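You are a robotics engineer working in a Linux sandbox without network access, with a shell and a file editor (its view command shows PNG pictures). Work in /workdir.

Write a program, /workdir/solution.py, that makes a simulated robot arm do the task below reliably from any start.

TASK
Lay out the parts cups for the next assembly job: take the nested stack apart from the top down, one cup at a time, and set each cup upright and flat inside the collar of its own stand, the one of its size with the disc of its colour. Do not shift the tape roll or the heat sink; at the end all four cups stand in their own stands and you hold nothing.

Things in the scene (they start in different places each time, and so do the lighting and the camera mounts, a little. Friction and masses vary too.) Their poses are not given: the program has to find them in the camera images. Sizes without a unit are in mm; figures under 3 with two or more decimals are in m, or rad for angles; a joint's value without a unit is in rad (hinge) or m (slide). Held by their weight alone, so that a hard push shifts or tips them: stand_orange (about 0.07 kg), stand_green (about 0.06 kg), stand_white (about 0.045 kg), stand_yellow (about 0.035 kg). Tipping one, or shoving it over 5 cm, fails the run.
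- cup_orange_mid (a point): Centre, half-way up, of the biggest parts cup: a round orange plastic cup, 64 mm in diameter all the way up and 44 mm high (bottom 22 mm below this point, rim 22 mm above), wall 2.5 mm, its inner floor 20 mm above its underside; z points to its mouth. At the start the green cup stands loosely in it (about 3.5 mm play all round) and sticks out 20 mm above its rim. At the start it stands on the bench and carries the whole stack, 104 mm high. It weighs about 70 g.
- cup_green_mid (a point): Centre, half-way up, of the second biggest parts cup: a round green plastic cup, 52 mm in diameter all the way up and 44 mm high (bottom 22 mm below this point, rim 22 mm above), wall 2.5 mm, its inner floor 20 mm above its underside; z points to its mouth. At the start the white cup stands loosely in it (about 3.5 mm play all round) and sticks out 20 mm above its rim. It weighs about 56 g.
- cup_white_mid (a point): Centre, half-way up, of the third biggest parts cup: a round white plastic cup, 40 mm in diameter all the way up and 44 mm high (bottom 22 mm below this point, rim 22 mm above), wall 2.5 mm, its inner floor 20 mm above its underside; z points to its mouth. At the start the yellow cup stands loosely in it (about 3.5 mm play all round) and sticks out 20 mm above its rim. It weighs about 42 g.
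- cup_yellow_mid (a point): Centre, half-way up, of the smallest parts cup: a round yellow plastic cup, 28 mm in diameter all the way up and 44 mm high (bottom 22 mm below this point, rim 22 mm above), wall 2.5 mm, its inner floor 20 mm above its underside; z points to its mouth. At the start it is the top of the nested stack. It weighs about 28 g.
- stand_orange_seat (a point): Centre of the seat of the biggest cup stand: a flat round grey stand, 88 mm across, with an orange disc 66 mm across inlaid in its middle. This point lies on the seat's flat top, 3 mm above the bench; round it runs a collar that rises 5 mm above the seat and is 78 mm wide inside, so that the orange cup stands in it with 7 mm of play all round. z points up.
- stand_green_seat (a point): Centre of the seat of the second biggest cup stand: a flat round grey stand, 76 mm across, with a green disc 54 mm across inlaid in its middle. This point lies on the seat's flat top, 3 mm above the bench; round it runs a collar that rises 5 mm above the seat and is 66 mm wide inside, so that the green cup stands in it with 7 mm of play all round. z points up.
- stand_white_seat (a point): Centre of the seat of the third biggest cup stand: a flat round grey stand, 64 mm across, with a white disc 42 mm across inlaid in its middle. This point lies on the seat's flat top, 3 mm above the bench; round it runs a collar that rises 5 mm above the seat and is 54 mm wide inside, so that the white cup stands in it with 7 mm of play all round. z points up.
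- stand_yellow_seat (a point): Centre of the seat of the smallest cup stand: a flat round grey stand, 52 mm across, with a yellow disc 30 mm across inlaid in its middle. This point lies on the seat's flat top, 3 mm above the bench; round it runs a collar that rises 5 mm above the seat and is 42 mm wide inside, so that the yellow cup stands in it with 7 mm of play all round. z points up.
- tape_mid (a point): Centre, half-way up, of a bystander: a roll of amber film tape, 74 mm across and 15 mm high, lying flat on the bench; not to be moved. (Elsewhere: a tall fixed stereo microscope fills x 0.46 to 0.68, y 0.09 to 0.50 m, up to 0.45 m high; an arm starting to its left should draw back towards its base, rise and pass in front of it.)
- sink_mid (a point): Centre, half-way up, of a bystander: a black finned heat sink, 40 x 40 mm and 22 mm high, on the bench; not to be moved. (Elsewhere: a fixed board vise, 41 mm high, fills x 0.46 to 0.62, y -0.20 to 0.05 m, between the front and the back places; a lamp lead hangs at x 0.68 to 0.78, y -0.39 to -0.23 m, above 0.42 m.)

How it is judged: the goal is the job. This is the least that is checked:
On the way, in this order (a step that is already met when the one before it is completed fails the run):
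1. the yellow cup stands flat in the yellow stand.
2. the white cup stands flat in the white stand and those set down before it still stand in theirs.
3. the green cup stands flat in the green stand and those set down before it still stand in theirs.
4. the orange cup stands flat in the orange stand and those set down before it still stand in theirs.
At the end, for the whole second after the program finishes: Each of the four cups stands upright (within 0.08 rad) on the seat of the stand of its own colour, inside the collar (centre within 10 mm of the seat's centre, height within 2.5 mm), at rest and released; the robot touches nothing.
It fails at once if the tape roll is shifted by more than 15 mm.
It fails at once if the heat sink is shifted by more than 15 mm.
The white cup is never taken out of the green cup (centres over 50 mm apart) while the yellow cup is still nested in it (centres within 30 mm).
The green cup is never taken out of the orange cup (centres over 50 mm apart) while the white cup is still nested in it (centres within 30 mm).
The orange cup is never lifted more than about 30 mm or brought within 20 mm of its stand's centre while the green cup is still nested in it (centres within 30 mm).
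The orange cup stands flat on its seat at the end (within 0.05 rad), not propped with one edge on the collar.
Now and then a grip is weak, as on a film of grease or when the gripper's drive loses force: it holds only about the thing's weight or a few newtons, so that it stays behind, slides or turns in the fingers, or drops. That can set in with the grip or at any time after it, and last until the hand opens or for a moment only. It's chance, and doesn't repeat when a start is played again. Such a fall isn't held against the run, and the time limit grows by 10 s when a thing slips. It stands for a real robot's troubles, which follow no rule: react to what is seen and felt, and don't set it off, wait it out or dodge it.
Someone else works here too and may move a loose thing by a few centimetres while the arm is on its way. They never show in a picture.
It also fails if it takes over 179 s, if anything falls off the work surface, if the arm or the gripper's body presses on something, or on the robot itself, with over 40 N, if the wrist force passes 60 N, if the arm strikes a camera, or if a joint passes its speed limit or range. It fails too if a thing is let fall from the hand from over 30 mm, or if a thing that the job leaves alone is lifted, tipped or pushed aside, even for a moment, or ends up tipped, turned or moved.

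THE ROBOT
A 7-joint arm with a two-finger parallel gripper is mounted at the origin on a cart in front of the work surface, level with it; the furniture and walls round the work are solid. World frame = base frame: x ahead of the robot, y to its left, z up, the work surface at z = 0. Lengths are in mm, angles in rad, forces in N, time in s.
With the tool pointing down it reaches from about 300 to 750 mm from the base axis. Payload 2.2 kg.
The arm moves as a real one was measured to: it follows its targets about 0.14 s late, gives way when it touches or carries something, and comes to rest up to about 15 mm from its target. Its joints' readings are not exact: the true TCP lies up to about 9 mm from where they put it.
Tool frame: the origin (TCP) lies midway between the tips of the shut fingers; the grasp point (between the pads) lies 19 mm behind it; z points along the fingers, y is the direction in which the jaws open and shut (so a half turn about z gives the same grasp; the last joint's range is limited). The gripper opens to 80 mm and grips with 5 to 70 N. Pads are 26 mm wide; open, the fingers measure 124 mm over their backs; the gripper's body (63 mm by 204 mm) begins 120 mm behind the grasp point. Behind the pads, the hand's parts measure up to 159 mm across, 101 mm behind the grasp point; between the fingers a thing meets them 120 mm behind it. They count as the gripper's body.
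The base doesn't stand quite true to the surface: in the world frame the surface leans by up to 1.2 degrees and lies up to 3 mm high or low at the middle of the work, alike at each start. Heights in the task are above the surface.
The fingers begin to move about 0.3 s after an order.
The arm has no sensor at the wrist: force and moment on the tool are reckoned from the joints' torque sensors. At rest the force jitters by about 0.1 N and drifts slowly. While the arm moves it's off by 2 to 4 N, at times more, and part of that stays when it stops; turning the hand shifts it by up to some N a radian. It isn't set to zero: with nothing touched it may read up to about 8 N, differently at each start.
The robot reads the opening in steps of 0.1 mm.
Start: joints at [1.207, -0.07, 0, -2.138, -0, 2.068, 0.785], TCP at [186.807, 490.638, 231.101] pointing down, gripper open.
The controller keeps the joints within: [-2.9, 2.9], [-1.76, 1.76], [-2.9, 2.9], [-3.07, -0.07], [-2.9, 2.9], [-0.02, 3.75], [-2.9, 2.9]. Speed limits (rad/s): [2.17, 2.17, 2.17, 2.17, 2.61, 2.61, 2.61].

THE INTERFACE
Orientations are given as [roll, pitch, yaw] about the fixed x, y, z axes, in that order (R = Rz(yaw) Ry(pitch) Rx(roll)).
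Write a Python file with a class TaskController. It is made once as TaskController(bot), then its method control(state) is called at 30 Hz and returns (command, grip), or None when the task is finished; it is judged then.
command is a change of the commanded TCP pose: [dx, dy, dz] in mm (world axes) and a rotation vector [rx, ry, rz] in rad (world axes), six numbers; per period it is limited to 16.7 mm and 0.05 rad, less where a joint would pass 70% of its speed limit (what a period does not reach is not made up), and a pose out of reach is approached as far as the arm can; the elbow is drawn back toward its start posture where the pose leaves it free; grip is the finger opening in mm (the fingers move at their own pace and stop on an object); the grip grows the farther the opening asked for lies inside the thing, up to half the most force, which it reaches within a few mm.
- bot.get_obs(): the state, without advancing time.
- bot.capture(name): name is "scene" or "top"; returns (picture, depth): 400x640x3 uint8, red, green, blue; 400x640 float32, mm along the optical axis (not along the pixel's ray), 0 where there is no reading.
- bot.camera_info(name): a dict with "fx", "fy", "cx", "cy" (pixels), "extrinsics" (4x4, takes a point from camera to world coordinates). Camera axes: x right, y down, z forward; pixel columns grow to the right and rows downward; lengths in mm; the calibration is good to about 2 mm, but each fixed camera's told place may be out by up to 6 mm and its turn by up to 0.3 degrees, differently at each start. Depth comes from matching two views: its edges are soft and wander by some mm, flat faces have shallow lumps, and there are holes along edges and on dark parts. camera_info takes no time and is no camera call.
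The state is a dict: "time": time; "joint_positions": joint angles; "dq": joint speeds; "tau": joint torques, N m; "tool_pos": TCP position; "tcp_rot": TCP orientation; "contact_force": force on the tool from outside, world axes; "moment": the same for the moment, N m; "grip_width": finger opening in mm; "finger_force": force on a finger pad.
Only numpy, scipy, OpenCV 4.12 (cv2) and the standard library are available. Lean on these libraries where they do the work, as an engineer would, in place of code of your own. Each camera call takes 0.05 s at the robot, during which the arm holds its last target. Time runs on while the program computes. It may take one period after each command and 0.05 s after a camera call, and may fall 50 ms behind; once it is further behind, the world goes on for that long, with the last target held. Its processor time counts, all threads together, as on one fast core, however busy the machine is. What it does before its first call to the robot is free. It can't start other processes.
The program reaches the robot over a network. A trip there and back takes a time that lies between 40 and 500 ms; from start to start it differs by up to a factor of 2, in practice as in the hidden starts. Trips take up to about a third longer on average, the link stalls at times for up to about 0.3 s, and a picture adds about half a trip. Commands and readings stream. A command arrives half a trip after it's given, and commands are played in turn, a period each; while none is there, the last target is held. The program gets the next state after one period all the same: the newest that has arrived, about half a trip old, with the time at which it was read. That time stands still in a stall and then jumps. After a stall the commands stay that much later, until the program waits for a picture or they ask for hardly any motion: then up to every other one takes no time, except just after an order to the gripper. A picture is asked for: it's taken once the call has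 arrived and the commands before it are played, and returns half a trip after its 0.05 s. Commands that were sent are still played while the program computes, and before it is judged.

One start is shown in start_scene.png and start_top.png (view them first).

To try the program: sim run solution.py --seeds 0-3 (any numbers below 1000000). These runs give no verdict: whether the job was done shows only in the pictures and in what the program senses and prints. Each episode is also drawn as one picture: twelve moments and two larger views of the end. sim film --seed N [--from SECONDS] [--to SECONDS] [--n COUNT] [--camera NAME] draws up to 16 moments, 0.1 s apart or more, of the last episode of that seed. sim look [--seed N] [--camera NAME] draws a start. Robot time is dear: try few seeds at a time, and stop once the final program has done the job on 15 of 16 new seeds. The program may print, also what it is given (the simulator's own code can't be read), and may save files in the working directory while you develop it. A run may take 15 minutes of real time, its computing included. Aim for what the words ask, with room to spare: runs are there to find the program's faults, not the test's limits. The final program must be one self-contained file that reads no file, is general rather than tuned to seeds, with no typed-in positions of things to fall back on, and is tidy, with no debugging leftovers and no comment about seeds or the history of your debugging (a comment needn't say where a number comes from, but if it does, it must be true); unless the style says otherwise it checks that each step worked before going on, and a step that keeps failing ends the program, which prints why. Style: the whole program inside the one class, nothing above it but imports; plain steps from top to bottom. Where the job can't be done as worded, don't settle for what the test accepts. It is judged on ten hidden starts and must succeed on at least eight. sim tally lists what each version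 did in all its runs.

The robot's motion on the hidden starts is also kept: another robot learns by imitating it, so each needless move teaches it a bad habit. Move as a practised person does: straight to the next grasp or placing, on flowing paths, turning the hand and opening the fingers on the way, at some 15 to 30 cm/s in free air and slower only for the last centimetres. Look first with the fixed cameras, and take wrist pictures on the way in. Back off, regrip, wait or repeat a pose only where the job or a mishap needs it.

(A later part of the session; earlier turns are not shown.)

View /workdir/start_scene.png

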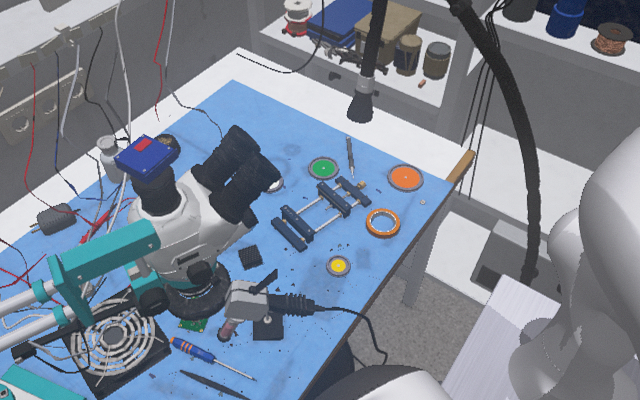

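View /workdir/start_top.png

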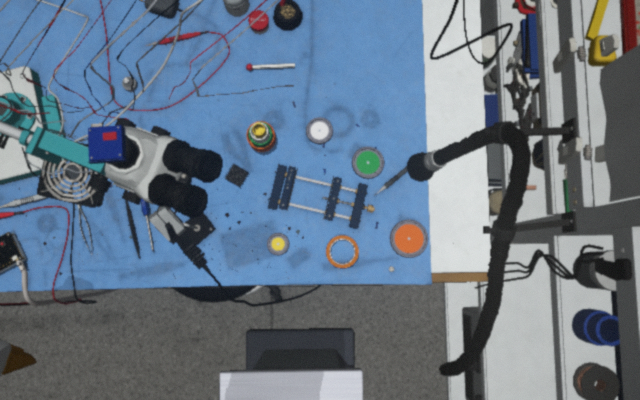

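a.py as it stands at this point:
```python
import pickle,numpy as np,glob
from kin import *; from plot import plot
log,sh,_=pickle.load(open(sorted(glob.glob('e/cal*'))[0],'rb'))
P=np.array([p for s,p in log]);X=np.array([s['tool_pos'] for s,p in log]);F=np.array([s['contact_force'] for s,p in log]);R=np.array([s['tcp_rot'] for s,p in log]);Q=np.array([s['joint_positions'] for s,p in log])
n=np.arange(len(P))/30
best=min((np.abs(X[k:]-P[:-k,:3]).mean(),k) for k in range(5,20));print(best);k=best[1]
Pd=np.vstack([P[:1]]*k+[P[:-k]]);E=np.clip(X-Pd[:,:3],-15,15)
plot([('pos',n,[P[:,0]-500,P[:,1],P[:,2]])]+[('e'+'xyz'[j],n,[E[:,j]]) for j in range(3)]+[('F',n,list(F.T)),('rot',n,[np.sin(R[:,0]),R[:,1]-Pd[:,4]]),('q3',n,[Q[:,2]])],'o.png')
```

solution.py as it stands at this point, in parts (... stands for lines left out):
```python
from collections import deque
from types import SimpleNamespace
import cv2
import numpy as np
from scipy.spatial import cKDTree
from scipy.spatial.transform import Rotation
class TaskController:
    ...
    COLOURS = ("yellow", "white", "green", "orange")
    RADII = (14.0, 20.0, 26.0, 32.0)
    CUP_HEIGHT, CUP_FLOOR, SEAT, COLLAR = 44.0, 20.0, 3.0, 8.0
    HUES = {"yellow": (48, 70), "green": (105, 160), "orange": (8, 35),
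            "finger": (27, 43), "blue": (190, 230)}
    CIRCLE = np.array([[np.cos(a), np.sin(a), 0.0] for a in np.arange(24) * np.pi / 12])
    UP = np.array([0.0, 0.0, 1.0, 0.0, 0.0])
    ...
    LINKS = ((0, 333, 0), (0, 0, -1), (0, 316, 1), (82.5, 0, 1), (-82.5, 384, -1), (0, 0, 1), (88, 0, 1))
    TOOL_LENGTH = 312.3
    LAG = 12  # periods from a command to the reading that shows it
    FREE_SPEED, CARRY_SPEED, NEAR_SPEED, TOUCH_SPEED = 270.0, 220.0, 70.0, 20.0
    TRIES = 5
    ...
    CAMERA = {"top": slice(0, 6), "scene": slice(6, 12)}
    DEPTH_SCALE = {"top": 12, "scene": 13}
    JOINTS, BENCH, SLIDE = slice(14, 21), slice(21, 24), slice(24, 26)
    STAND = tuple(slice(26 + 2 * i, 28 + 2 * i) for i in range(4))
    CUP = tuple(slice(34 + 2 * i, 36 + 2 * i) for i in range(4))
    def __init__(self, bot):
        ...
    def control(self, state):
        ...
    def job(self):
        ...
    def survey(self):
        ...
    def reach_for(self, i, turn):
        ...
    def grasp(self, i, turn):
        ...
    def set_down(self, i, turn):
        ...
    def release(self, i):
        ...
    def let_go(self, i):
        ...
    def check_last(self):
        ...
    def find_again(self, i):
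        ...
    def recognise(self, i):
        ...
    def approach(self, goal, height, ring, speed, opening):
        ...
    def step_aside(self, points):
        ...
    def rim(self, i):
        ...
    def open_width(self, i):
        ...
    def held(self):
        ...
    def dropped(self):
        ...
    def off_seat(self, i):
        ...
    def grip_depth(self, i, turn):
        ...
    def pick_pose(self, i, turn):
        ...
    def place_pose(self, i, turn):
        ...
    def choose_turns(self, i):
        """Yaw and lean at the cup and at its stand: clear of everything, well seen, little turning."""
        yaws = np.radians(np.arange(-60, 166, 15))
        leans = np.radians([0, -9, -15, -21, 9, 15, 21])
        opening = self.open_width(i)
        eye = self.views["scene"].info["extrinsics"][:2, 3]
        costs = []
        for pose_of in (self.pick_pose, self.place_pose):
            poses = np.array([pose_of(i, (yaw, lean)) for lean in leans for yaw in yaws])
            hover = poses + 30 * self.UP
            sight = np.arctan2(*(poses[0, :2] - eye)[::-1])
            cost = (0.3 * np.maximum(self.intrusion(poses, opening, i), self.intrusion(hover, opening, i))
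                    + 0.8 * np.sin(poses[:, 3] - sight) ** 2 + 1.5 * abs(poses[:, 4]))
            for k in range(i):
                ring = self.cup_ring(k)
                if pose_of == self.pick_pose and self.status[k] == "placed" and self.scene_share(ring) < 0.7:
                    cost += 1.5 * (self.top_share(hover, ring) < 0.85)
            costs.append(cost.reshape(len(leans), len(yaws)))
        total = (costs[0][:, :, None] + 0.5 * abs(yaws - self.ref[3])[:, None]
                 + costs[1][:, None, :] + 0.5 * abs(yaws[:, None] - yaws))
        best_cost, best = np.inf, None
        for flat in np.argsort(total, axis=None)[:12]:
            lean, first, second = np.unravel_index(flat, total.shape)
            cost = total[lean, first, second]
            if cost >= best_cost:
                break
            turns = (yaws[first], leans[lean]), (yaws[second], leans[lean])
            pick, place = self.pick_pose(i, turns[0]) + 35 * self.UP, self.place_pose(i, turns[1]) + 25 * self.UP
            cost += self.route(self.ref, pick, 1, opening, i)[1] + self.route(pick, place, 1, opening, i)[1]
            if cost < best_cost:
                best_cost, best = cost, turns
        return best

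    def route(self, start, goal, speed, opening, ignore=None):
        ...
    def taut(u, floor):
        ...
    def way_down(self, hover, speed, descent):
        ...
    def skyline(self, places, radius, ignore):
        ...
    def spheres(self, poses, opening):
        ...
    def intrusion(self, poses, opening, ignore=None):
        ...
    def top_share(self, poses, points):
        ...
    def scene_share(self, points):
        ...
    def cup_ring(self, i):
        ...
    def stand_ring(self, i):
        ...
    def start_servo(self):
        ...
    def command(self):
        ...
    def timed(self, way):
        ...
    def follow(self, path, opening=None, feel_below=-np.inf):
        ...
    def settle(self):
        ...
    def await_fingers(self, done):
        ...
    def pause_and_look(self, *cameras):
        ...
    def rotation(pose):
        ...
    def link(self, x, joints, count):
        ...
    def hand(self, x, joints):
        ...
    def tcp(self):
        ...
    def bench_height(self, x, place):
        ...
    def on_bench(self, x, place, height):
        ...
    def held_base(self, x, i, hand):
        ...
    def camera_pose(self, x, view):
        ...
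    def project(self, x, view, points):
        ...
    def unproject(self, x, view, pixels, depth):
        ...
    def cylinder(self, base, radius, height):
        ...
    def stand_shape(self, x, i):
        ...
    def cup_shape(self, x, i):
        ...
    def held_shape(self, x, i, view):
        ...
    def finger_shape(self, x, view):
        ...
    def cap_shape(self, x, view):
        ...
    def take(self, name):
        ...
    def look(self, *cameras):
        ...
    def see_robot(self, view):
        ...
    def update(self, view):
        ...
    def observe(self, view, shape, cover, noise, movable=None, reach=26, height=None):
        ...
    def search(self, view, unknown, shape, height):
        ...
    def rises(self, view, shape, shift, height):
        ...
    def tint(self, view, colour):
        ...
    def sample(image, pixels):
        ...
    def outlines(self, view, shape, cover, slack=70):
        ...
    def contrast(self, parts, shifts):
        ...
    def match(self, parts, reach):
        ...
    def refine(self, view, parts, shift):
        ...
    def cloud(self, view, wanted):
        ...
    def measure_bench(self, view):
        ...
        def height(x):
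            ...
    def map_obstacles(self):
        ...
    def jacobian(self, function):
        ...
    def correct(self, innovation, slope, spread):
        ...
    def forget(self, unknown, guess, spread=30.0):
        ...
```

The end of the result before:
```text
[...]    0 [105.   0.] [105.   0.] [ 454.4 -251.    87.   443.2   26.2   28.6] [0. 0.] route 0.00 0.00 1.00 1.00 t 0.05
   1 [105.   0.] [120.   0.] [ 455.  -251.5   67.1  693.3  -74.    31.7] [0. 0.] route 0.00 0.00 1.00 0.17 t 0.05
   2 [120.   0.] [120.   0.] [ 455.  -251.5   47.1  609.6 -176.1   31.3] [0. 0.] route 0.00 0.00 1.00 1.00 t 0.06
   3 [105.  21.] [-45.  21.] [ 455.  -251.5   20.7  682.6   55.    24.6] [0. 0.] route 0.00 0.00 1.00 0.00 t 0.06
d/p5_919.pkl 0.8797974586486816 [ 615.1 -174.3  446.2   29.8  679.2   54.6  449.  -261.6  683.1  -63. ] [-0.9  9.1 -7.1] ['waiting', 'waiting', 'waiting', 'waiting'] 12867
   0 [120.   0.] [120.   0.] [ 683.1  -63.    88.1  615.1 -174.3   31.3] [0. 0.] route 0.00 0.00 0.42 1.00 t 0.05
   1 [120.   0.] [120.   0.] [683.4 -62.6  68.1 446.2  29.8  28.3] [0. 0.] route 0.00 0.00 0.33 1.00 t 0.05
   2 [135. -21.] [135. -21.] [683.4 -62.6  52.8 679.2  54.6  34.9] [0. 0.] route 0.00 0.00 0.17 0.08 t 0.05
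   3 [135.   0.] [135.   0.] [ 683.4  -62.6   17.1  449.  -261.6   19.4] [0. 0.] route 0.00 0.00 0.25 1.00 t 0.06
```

```bash
cd /workdir; sed -i 's/np.radians(\[0, -9, -15, -21, 9, 15, 21\])/np.radians([0, -9, -13, -17, -21, 9, 15, 21])/' solution.py; cat > go.sh <<'E'
cat solution.py devtail.py > dev.py; sim run dev.py --seeds $1
E
time sh go.sh 0-1
```

```text
seed 0: ran (36.53 s, 0.58 s of it while the program computed)
  peaks (forces smoothed over 0.04 s; joint_speed as a share of its limit): {'wrist_N': 1.77, 'joint_speed': 0.28}
  printed:
    The fingers missed the yellow cup.
    The fingers missed the yellow cup.
    The fingers missed the yellow cup.
    The fingers missed the yellow cup.
    The fingers missed the yellow cup.
    Stopped: the yellow cup is not in its stand after 5 tries
    r/19823_1320.pkl dq [ 2.3  3.8  1.6 -2.6 -1.9 -4.7 -0.3] bench [ 0.1  9.  -0.6] cpu>.1: [1.27, 0.35, 0.46, 0.17, 0.46, 0.28, 0.37, 0.42, 0.29]
    5.2 reach_for [0] True tcp [ 453.1 -250.4  116.9] ref [ 455.9 -260.2  121.5] [75. 21.] w 56.0 0 wwww
    8.2 let_go [0] None tcp [ 458.1 -264.2   91.1] ref [ 456.8 -264.    91.9] [75. 21.] w 47.5 0 wwww
    8.2 grasp [0] False tcp [ 458.1 -264.2   91.1] ref [ 456.8 -264.    91.9] [75. 21.] w 47.5 0 lwww
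    10.0 step_aside [] None tcp [ 444.1 -161.1  122.7] ref [ 440. -160.  130.] [75. 21.] w 56.0 0 lwww
    10.0 find_again [0] None tcp [ 444.1 -161.   122.7] ref [ 440. -160.  130.] [75. 21.] w 56.0 0 wwww
    11.8 reach_for [0] True tcp [ 447.9 -255.6  121.1] ref [ 453.4 -262.7  121.3] [75. 21.] w 56.0 0 wwww
    14.6 let_go [0] None tcp [ 454.4 -263.1   91.7] ref [ 453.9 -262.9   92. ] [75. 21.] w 46.3 0 wwww
    14.6 grasp [0] False tcp [ 454.4 -263.1   91.7] ref [ 453.9 -262.9   92. ] [75. 21.] w 46.3 0 lwww
    16.4 step_aside [] None tcp [ 446.5 -163.1  124.8] ref [ 440. -160.  130.] [75. 21.] w 56.0 0 lwww
    16.4 find_again [0] None tcp [ 446.5 -163.1  124.8] ref [ 440. -160.  130.] [75. 21.] w 56.0 0 wwww
    18.3 reach_for [0] True tcp [ 446.2 -256.8  121.1] ref [ 452.3 -262.9  121.3] [75. 21.] w 56.0 0 wwww
    21.2 let_go [0] None tcp [ 452.9 -263.9   91.8] ref [ 452.1 -264.4   91.9] [75. 21.] w 47.1 0 wwww
    21.2 grasp [0] False tcp [ 452.9 -263.9   91.8] ref [ 452.1 -264.4   91.9] [75. 21.] w 47.1 0 lwww
    23.2 step_aside [] None tcp [ 447.4 -164.3  124.6] ref [ 440. -160.  130.] [75. 21.] w 56.0 0 lwww
    23.2 find_again [0] None tcp [ 447.4 -164.3  124.6] ref [ 440. -160.  130.] [75. 21.] w 56.0 0 wwww
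    25.1 reach_for [0] True tcp [ 443.3 -256.8  122.6] ref [ 451.  -263.   121.2] [75. 21.] w 56.0 0 wwww
    28.1 let_go [0] None tcp [ 452.4 -263.    91.9] ref [ 451.6 -263.2   91.9] [75. 21.] w 46.3 0 wwww
    28.1 grasp [0] False tcp [ 452.4 -263.    91.9] ref [ 451.6 -263.2   91.9] [75. 21.] w 46.3 0 lwww
    30.1 step_aside [] None tcp [ 445.7 -164.2  124.8] ref [ 440. -160.  130.] [75. 21.] w 56.0 0 lwww
    30.1 find_again [0] None tcp [ 445.7 -164.2  124.8] ref [ 440. -160.  130.] [75. 21.] w 56.0 0 wwww
    32.1 reach_for [0] True tcp [ 444.9 -257.1  121.2] ref [ 451.1 -262.9  121.2] [75. 21.] w 56.0 0 wwww
    35.0 let_go [0] None tcp [ 452.2 -262.9   91.8] ref [ 451.4 -263.1   91.9] [75. 21.] w 46.2 0 wwww
    35.0 grasp [0] False tcp [ 452.2 -262.9   91.8] ref [ 451.4 -263.1   91.9] [75. 21.] w 46.2 0 lwww
seed 1: ran (38.13 s, 0.63 s of it while the program computed)
  peaks (forces smoothed over 0.04 s; joint_speed as a share of its limit): {'wrist_N': 1.6, 'joint_speed': 0.45}
  printed:
    The fingers missed the yellow cup.
    The fingers missed the yellow cup.
    The fingers missed the yellow cup.
    The fingers missed the yellow cup.
    The fingers missed the yellow cup.
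    Stopped: the yellow cup is not in its stand after 5 tries
    r/19837_1319.pkl dq [ 4.6  3.9  3.7 -1.8  1.3 -0.   0.2] bench [ 0.6 10.7  0.3] cpu>.1: [1.33, 0.35, 0.16, 0.54, 0.18, 0.47, 0.17, 0.41, 0.28, 0.41, 0.34, 0.16]
    4.9 reach_for [0] True tcp [ 609.4 -163.5  114.8] ref [ 610.8 -170.1  122.5] [ 60. -17.] w 56.0 0 wwww
    9.3 let_go [0] None tcp [ 614.2 -174.6   92.3] ref [ 612.1 -174.4   92.4] [ 60. -17.] w 46.9 0 wwww
    9.3 grasp [0] False tcp [ 614.2 -174.6   92.3] ref [ 612.1 -174.4   92.4] [ 60. -17.] w 46.9 0 lwww
    11.2 step_aside [] None tcp [ 481.9 -160.7  122.6] ref [ 480. -160.  130.] [ 60. -17.] w 56.0 0 lwww
    11.2 find_again [0] None tcp [ 481.9 -160.7  122.6] ref [ 480. -160.  130.] [ 60. -17.] w 56.0 0 wwww
    12.8 reach_for [0] True tcp [ 610.6 -170.4  118.1] ref [ 611.2 -173.2  122.9] [ 60. -17.] w 56.0 0 wwww
    16.1 let_go [0] None tcp [ 610.1 -173.5   93.3] ref [ 611.2 -173.9   92.8] [ 60. -17.] w 48.3 0 wwww
    16.1 grasp [0] False tcp [ 610.1 -173.5   93.3] ref [ 611.2 -173.9   92.8] [ 60. -17.] w 48.3 0 lwww
    18.0 step_aside [] None tcp [ 482.5 -161.9  123.7] ref [ 480. -160.  130.] [ 60. -17.] w 56.0 0 lwww
    18.0 find_again [0] None tcp [ 482.5 -161.9  123.7] ref [ 480. -160.  130.] [ 60. -17.] w 56.0 0 wwww
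    19.7 reach_for [0] True tcp [ 609.4 -169.7  118.4] ref [ 609.7 -172.8  122.9] [ 60. -17.] w 56.0 0 wwww
    22.9 let_go [0] None tcp [ 608.2 -173.8   92.8] ref [ 609.5 -173.5   92.8] [ 60. -17.] w 46.7 0 wwww
    22.9 grasp [0] False tcp [ 608.2 -173.8   92.8] ref [ 609.5 -173.5   92.8] [ 60. -17.] w 46.7 0 lwww
    24.8 step_aside [] None tcp [ 482.4 -162.   123.6] ref [ 480. -160.  130.] [ 60. -17.] w 56.0 0 lwww
    24.8 find_again [0] None tcp [ 482.4 -162.   123.6] ref [ 480. -160.  130.] [ 60. -17.] w 56.0 0 wwww
    26.4 reach_for [0] True tcp [ 606.9 -169.7  118.5] ref [ 607.5 -172.8  123. ] [ 60. -17.] w 56.0 0 wwww
    29.9 let_go [0] None tcp [ 606.6 -174.1   93.5] ref [ 607.6 -173.3   92.9] [ 60. -17.] w 47.7 0 wwww
    29.9 grasp [0] False tcp [ 606.6 -174.1   93.5] ref [ 607.6 -173.3   92.9] [ 60. -17.] w 47.7 0 lwww
    31.8 step_aside [] None tcp [ 482.5 -162.   123.7] ref [ 480. -160.  130.] [ 60. -17.] w 56.0 0 lwww
    31.8 find_again [0] None tcp [ 482.5 -162.   123.7] ref [ 480. -160.  130.] [ 60. -17.] w 56.0 0 wwww
    33.4 reach_for [0] True tcp [ 606.8 -169.8  118.7] ref [ 607.3 -172.9  123.1] [ 60. -17.] w 56.0 0 wwww
    36.7 let_go [0] None tcp [ 605.8 -173.8   92.9] ref [ 607.1 -173.2   93. ] [ 60. -17.] w 48.6 0 wwww
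    36.7 grasp [0] False tcp [ 605.8 -173.8   92.9] ref [ 607.1 -173.2   93. ] [ 60. -17.] w 48.6 0 lwww
seed 0 drawn, picture: /workdir/pics/film_12_0.png
seed 1 drawn, picture: /workdir/pics/film_12_1.png
2 run

real	4m17.296s
user	0m0.056s
sys	0m0.033s
```

```bash
cd /workdir; cat > a.py <<'E'
import pickle,numpy as np,sys
np.set_printoptions(suppress=True,precision=1,linewidth=170)
D=pickle.load(open(sys.argv[1],'rb'))
for st,ref,tcp,trim,op,t in D['log']:
    if float(sys.argv[2])<st['time']<float(sys.argv[3]): print('%.2f'%st['time'],ref[:3],tcp-ref[:3],trim,st['contact_force'],op,round(st['grip_width'],1),round(st['finger_force'],1),round(t,2))
E
python3 a.py r/19823_1320.pkl 5 8.3
cat > ob.py <<'E'
import pickle,numpy as np,sys,cv2
D=pickle.load(open(sys.argv[1],'rb'));T=[]
flt=sys.argv[2].split(',') if len(sys.argv)>2 else None
for k,t,nm,col,r,m,d,px in D['obs']:
    if flt and nm not in flt: continue
    if r is None and m[0][3]<25: continue
    if len(sys.argv)>3 and not float(sys.argv[3])<t<float(sys.argv[4]): continue
    c=np.vstack(px).mean(0).round();n=71 if nm=='robot' else 45;S=189/n
    o=cv2.resize(cv2.getRectSubPix(D['shots'][k][1],(n,n),tuple(c))[...,::-1],(189,189),interpolation=cv2.INTER_CUBIC)
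    for p in px:
        h=cv2.convexHull(((p-c)*S+94).astype('f4'))[:,0]
        if nm=='robot': cv2.polylines(o,[h.astype('i4')],True,(255,0,255))
        else:
            for q in h[::2]: cv2.circle(o,tuple(int(x) for x in q.round()),1,(255,0,255),-1)
    cv2.putText(o,'%d %s %s %s'%(k,nm,col[:2],r),(2,12),0,.42,(255,255,255),1);cv2.putText(o,'%s %.0f'%(m[-1],np.linalg.norm(d)),(2,184),0,.42,(0,255,255),1);T.append(o)
T=T[:80]
while len(T)%10: T.append(T[0]*0)
cv2.imwrite('o.png',np.vstack([np.hstack(T[i:i+10]) for i in range(0,len(T),10)]))
E
python3 ob.py r/19823_1320.pkl robot,cup,stand 0 16
```

View /workdir/o.png

```text
5.17 [ 455.9 -260.2  121.5] [-2.8  9.8 -4.6] [ 0.3 -1.   0.4] [-1.5  0.3 -5.5] 56.0 56.0 0.0 0.35
5.20 [ 455.9 -260.2  121.5] [-2.8  9.8 -4.6] [ 0.6 -1.9  0.9] [-1.5  0.3 -5.6] 56.0 56.0 0.0 0.0
5.24 [ 455.9 -260.2  121.4] [-2.8  9.8 -4.5] [ 0.8 -2.7  1.2] [-1.4  0.3 -5.6] 56.0 56.0 0.0 0.0
5.28 [ 455.9 -260.3  121.3] [-2.8  9.9 -4.4] [ 1.  -3.4  1.6] [-1.5  0.2 -5.6] 56.0 56.0 0.0 0.0
5.31 [ 455.9 -260.4  121.1] [-2.8 10.  -4.2] [ 1.2 -4.   1.9] [-1.2  0.3 -5.8] 56.0 56.0 0.0 0.0
5.34 [ 456.  -260.6  120.8] [-2.9 10.2 -3.9] [ 1.3 -4.6  2.1] [-1.4  0.4 -5.7] 56.0 56.0 0.0 0.0
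5.37 [ 456.  -260.9  120.3] [-2.9 10.6 -3.4] [ 1.5 -5.1  2.4] [-1.4  0.5 -5.6] 56.0 56.0 0.0 0.0
5.38 [ 456.1 -261.3  119.6] [-3.  10.9 -2.7] [ 1.6 -5.6  2.6] [-1.4  0.5 -5.6] 56.0 56.0 0.0 0.0
5.41 [ 456.2 -261.7  118.8] [-3.1 11.4 -1.9] [ 1.7 -6.   2.8] [-1.3  0.4 -5.6] 56.0 56.0 0.0 0.0
5.45 [ 456.4 -262.2  117.7] [-3.2 11.9 -0.8] [ 1.8 -6.4  2.9] [-1.4  0.4 -5.6] 56.0 56.0 0.0 0.0
5.51 [ 456.5 -262.7  116.4] [-3.2 12.1  0.7] [ 1.9 -6.7  3. ] [-1.   0.5 -6.4] 56.0 56.0 0.0 0.0
5.53 [ 456.6 -263.1  114.9] [-3.1 12.3  2.4] [ 2. -7.  3.] [-0.8  0.2 -6.2] 56.0 56.0 0.0 0.0
5.57 [ 456.6 -263.4  113.1] [-3.  12.3  4.4] [ 2.  -7.2  3. ] [-0.9  0.6 -6. ] 56.0 56.0 0.0 0.0
5.60 [ 456.7 -263.7  111.3] [-2.8 12.   6.6] [ 2.1 -7.5  2.8] [-1.4  1.5 -5.5] 56.0 56.0 0.0 0.0
5.63 [ 456.7 -263.9  109.3] [-2.7 11.5  8.9] [ 2.1 -7.7  2.7] [-1.3  1.5 -6. ] 56.0 56.0 0.0 0.0
5.67 [ 456.8 -263.9  107.3] [-2.6 10.9 11.2] [ 2.2 -7.9  2.5] [ 0.5  0.7 -5.4] 56.0 56.0 0.0 0.0
5.70 [ 456.8 -264.   105.3] [-2.5 10.2 13.5] [ 2.3 -8.   2.4] [-0.1 -0.  -6.5] 56.0 56.0 0.0 0.0
5.75 [ 456.8 -264.   103.4] [-2.6  9.  15.8] [ 2.3 -8.1  2.2] [ 0.6  1.  -4.7] 56.0 56.0 0.0 0.0
5.78 [ 456.8 -264.   101.6] [-2.7  8.3 17.6] [ 2.5 -8.2  2.1] [-0.5  1.6 -5.4] 56.0 56.0 0.0 0.0
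5.81 [ 456.8 -264.    99.9] [-2.9  7.5 19.2] [ 2.6 -8.3  2. ] [-0.7  2.5 -5.9] 56.0 56.0 0.0 0.0
5.84 [ 456.8 -264.    98.4] [-3.   6.7 20.5] [ 2.7 -8.4  1.9] [ 0.4  2.1 -5.2] 56.0 56.0 0.0 0.0
5.87 [ 456.8 -264.    97.1] [-3.   6.1 21.4] [ 2.9 -8.6  1.8] [ 0.8  2.  -4.5] 56.0 56.0 0.0 0.0
5.91 [ 456.8 -264.    95.8] [-3.   5.2 21.6] [ 3.1 -8.7  1.7] [ 0.   0.5 -4.3] 56.0 56.0 0.0 0.0
5.94 [ 456.8 -264.    94.8] [-2.9  4.5 21.6] [ 3.2 -8.8  1.6] [ 0.6 -0.2 -5.4] 56.0 56.0 0.0 0.0
5.97 [ 456.8 -264.    93.9] [-2.7  3.9 21.1] [ 3.4 -8.9  1.5] [-0.1  0.7 -3.6] 56.0 56.0 0.0 0.0
6.01 [ 456.8 -264.    93.2] [-2.6  3.4 20.1] [ 3.5 -9.   1.5] [ 0.   2.2 -5.6] 56.0 56.0 0.0 0.0
6.04 [ 456.8 -264.    92.6] [-2.4  2.9 18.8] [ 3.6 -9.2  1.4] [-0.9  1.2 -4.6] 56.0 56.0 0.0 0.0
6.06 [ 456.8 -264.    92.3] [-2.3  2.7 18.1] [ 3.7 -9.3  1.4] [-0.1  1.7 -5.3] 56.0 56.0 0.0 0.0
6.11 [ 456.8 -264.    92.1] [-2.1  2.3 15.2] [ 3.8 -9.4  1.3] [-0.5  2.  -5.7] 56.0 56.0 0.0 0.0
6.15 [ 456.8 -264.    92. ] [-2.   2.1 12.5] [ 3.8 -9.5  1.3] [ 0.7  1.7 -4.4] 56.0 56.0 0.0 0.0
6.18 [ 456.8 -264.    92. ] [-1.9  1.9 10.4] [ 3.9 -9.5  1.2] [ 0.7  0.8 -5.1] 56.0 56.0 0.0 0.0
6.19 [ 456.8 -264.    91.9] [-1.9  1.9  9.9] [ 3.9 -9.6  1.2] [ 0.7 -0.4 -4.6] 56.0 56.0 0.0 0.0
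6.22 [ 456.8 -264.    91.9] [-1.8  1.8  7.8] [ 4.  -9.7  1.2] [ 0.1 -1.  -5.7] 56.0 56.0 0.0 0.0
6.28 [ 456.8 -264.    91.9] [-1.7  1.8  5. ] [ 4.1 -9.7  1.2] [ 0.3  1.7 -5.7] 56.0 56.0 0.0 0.0
6.31 [ 456.8 -264.    91.9] [-1.7  1.7  3.4] [ 4.1 -9.8  1.1] [-0.4  2.1 -4.8] 56.0 56.0 0.0 0.0
6.33 [ 456.8 -264.    91.9] [-1.7  1.7  2.6] [ 4.2 -9.9  1.1] [-0.3  2.2 -4.8] 56.0 56.0 0.0 0.0
6.36 [ 456.8 -264.    91.9] [-1.7  1.7  1.4] [ 4.3 -9.9  1.1] [ 0.5  1.1 -4.6] 56.0 56.0 0.0 0.0
6.40 [ 456.8 -264.    91.9] [-1.7  1.6  0.1] [  4.4 -10.    1.1] [ 0.4  0.6 -4.5] 56.0 56.0 0.0 0.0
6.43 [ 456.8 -264.    91.9] [-1.7  1.4 -0.6] [  4.5 -10.1   1.2] [-0.1  0.8 -4.5] 56.0 56.0 0.0 0.0
6.47 [ 456.8 -264.    91.9] [-1.6  1.3 -1.1] [  4.6 -10.1   1.3] [-0.7  1.1 -4.3] 56.0 56.0 0.0 0.0
6.51 [ 456.8 -264.    91.9] [-1.5  1.1 -1.5] [  4.6 -10.1   1.3] [-0.8  0.9 -4.1] 16.0 56.0 0.0 0.0
6.91 [ 456.8 -264.    91.9] [ 0.3 -0.1 -0.7] [  4.6 -10.1   1.3] [-1.5  2.5 -5.1] 16.0 56.0 0.0 0.13
6.94 [ 456.8 -264.    91.9] [ 0.3 -0.1 -0.7] [  4.6 -10.1   1.3] [-1.5  2.4 -5.1] 16.0 56.0 0.0 0.0
6.97 [ 456.8 -264.    91.9] [ 0.3 -0.1 -0.7] [  4.6 -10.1   1.3] [-1.7  2.3 -5.2] 16.0 56.0 0.0 0.0
7.00 [ 456.8 -264.    91.9] [ 0.3 -0.1 -0.7] [  4.6 -10.1   1.3] [-1.8  2.5 -5.2] 16.0 56.0 0.0 0.0
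7.04 [ 456.8 -264.    91.9] [ 0.3 -0.1 -0.7] [  4.6 -10.1   1.3] [-1.7  2.3 -5.3] 16.0 55.2 0.0 0.0
7.08 [ 456.8 -264.    91.9] [ 0.3 -0.1 -0.7] [  4.6 -10.1   1.3] [-1.7  2.4 -5.2] 16.0 53.2 0.0 0.0
7.11 [ 456.8 -264.    91.9] [ 0.4 -0.1 -0.7] [  4.6 -10.1   1.3] [-1.9  2.5 -5.2] 16.0 50.5 0.0 0.0
7.14 [ 456.8 -264.    91.9] [ 0.4 -0.  -0.7] [  4.6 -10.1   1.3] [-1.8  2.7 -5. ] 16.0 47.6 0.0 0.0
7.17 [ 456.8 -264.    91.9] [ 0.4  0.  -0.7] [  4.6 -10.1   1.3] [-1.7  2.6 -5. ] 16.0 44.3 0.0 0.0
7.20 [ 456.8 -264.    91.9] [ 0.4  0.1 -0.8] [  4.6 -10.1   1.3] [-1.4  3.  -5.1] 16.0 41.9 0.0 0.0
7.23 [ 456.8 -264.    91.9] [ 0.5  0.1 -0.8] [  4.6 -10.1   1.3] [-1.2  2.9 -5.3] 16.0 38.7 0.0 0.0
7.26 [ 456.8 -264.    91.9] [ 0.5  0.1 -0.8] [  4.6 -10.1   1.3] [-1.1  2.7 -5.6] 16.0 36.2 0.0 0.0
7.31 [ 456.8 -264.    91.9] [ 0.6  0.2 -0.8] [  4.6 -10.1   1.3] [-0.9  2.  -5.6] 16.0 31.2 0.0 0.0
7.34 [ 456.8 -264.    91.9] [ 0.6  0.2 -0.8] [  4.6 -10.1   1.3] [-1.   1.8 -5.7] 16.0 27.9 0.2 0.0
7.38 [ 456.8 -264.    91.9] [ 0.7  0.2 -0.8] [  4.6 -10.1   1.3] [-0.8  1.8 -5.1] 56.0 24.6 25.1 0.0
7.76 [ 456.8 -264.    91.9] [ 1.2 -0.3 -0.8] [  4.6 -10.1   1.3] [ 0.6  2.6 -5.5] 56.0 24.2 35.0 0.13
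7.79 [ 456.8 -264.    91.9] [ 1.2 -0.4 -0.8] [  4.6 -10.1   1.3] [ 0.6  2.8 -5.6] 56.0 24.2 35.0 0.0
7.83 [ 456.8 -264.    91.9] [ 1.2 -0.4 -0.8] [  4.6 -10.1   1.3] [ 0.5  2.6 -5.4] 56.0 24.2 35.0 0.0
7.86 [ 456.8 -264.    91.9] [ 1.2 -0.4 -0.8] [  4.6 -10.1   1.3] [ 0.7  2.6 -5.2] 56.0 24.2 35.0 0.0
7.88 [ 456.8 -264.    91.9] [ 1.2 -0.4 -0.8] [  4.6 -10.1   1.3] [ 0.7  2.7 -5.2] 56.0 24.2 35.0 0.0
7.91 [ 456.8 -264.    91.9] [ 1.2 -0.4 -0.8] [  4.6 -10.1   1.3] [ 0.9  2.6 -5.5] 56.0 25.6 8.8 0.0
7.93 [ 456.8 -264.    91.9] [ 1.3 -0.4 -0.8] [  4.6 -10.1   1.3] [ 1.   2.5 -6.2] 56.0 27.2 1.0 0.0
8.00 [ 456.8 -264.    91.9] [ 1.3 -0.3 -0.8] [  4.6 -10.1   1.3] [ 0.8  2.3 -5.9] 56.0 32.7 0.0 0.0
8.02 [ 456.8 -264.    91.9] [ 1.3 -0.3 -0.8] [  4.6 -10.1   1.3] [ 0.8  2.3 -5.8] 56.0 34.3 0.0 0.0
8.05 [ 456.8 -264.    91.9] [ 1.3 -0.3 -0.8] [  4.6 -10.1   1.3] [ 1.2  2.5 -5.8] 56.0 37.6 0.0 0.0
8.07 [ 456.8 -264.    91.9] [ 1.3 -0.3 -0.8] [  4.6 -10.1   1.3] [ 1.1  2.6 -5.9] 56.0 40.0 0.0 0.0
8.12 [ 456.8 -264.    91.9] [ 1.3 -0.2 -0.9] [  4.6 -10.1   1.3] [ 1.1  2.6 -5.8] 56.0 44.9 0.0 0.0
8.15 [ 456.8 -264.    91.9] [ 1.3 -0.2 -0.9] [  4.4 -10.1   1.4] [ 1.   2.5 -5.7] 56.0 47.5 0.0 0.02
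8.18 [ 456.8 -264.    92. ] [ 1.3 -0.2 -1. ] [  4.3 -10.1   1.5] [ 1.1  2.3 -5.7] 56.0 50.7 0.0 0.0
8.22 [ 456.8 -264.    92.2] [ 1.3 -0.2 -1.3] [  4.2 -10.1   1.6] [ 0.6  2.2 -5.4] 56.0 53.8 0.0 0.0
8.26 [ 456.8 -264.    92.9] [ 1.4 -0.2 -1.9] [  4.1 -10.1   1.6] [ 0.6  2.  -5.3] 56.0 54.9 0.0 0.0
8.29 [ 456.7 -263.7   94. ] [ 1.4 -0.5 -3.1] [  4.  -10.    1.7] [ 0.3  1.9 -5. ] 56.0 55.4 0.0 0.0
```

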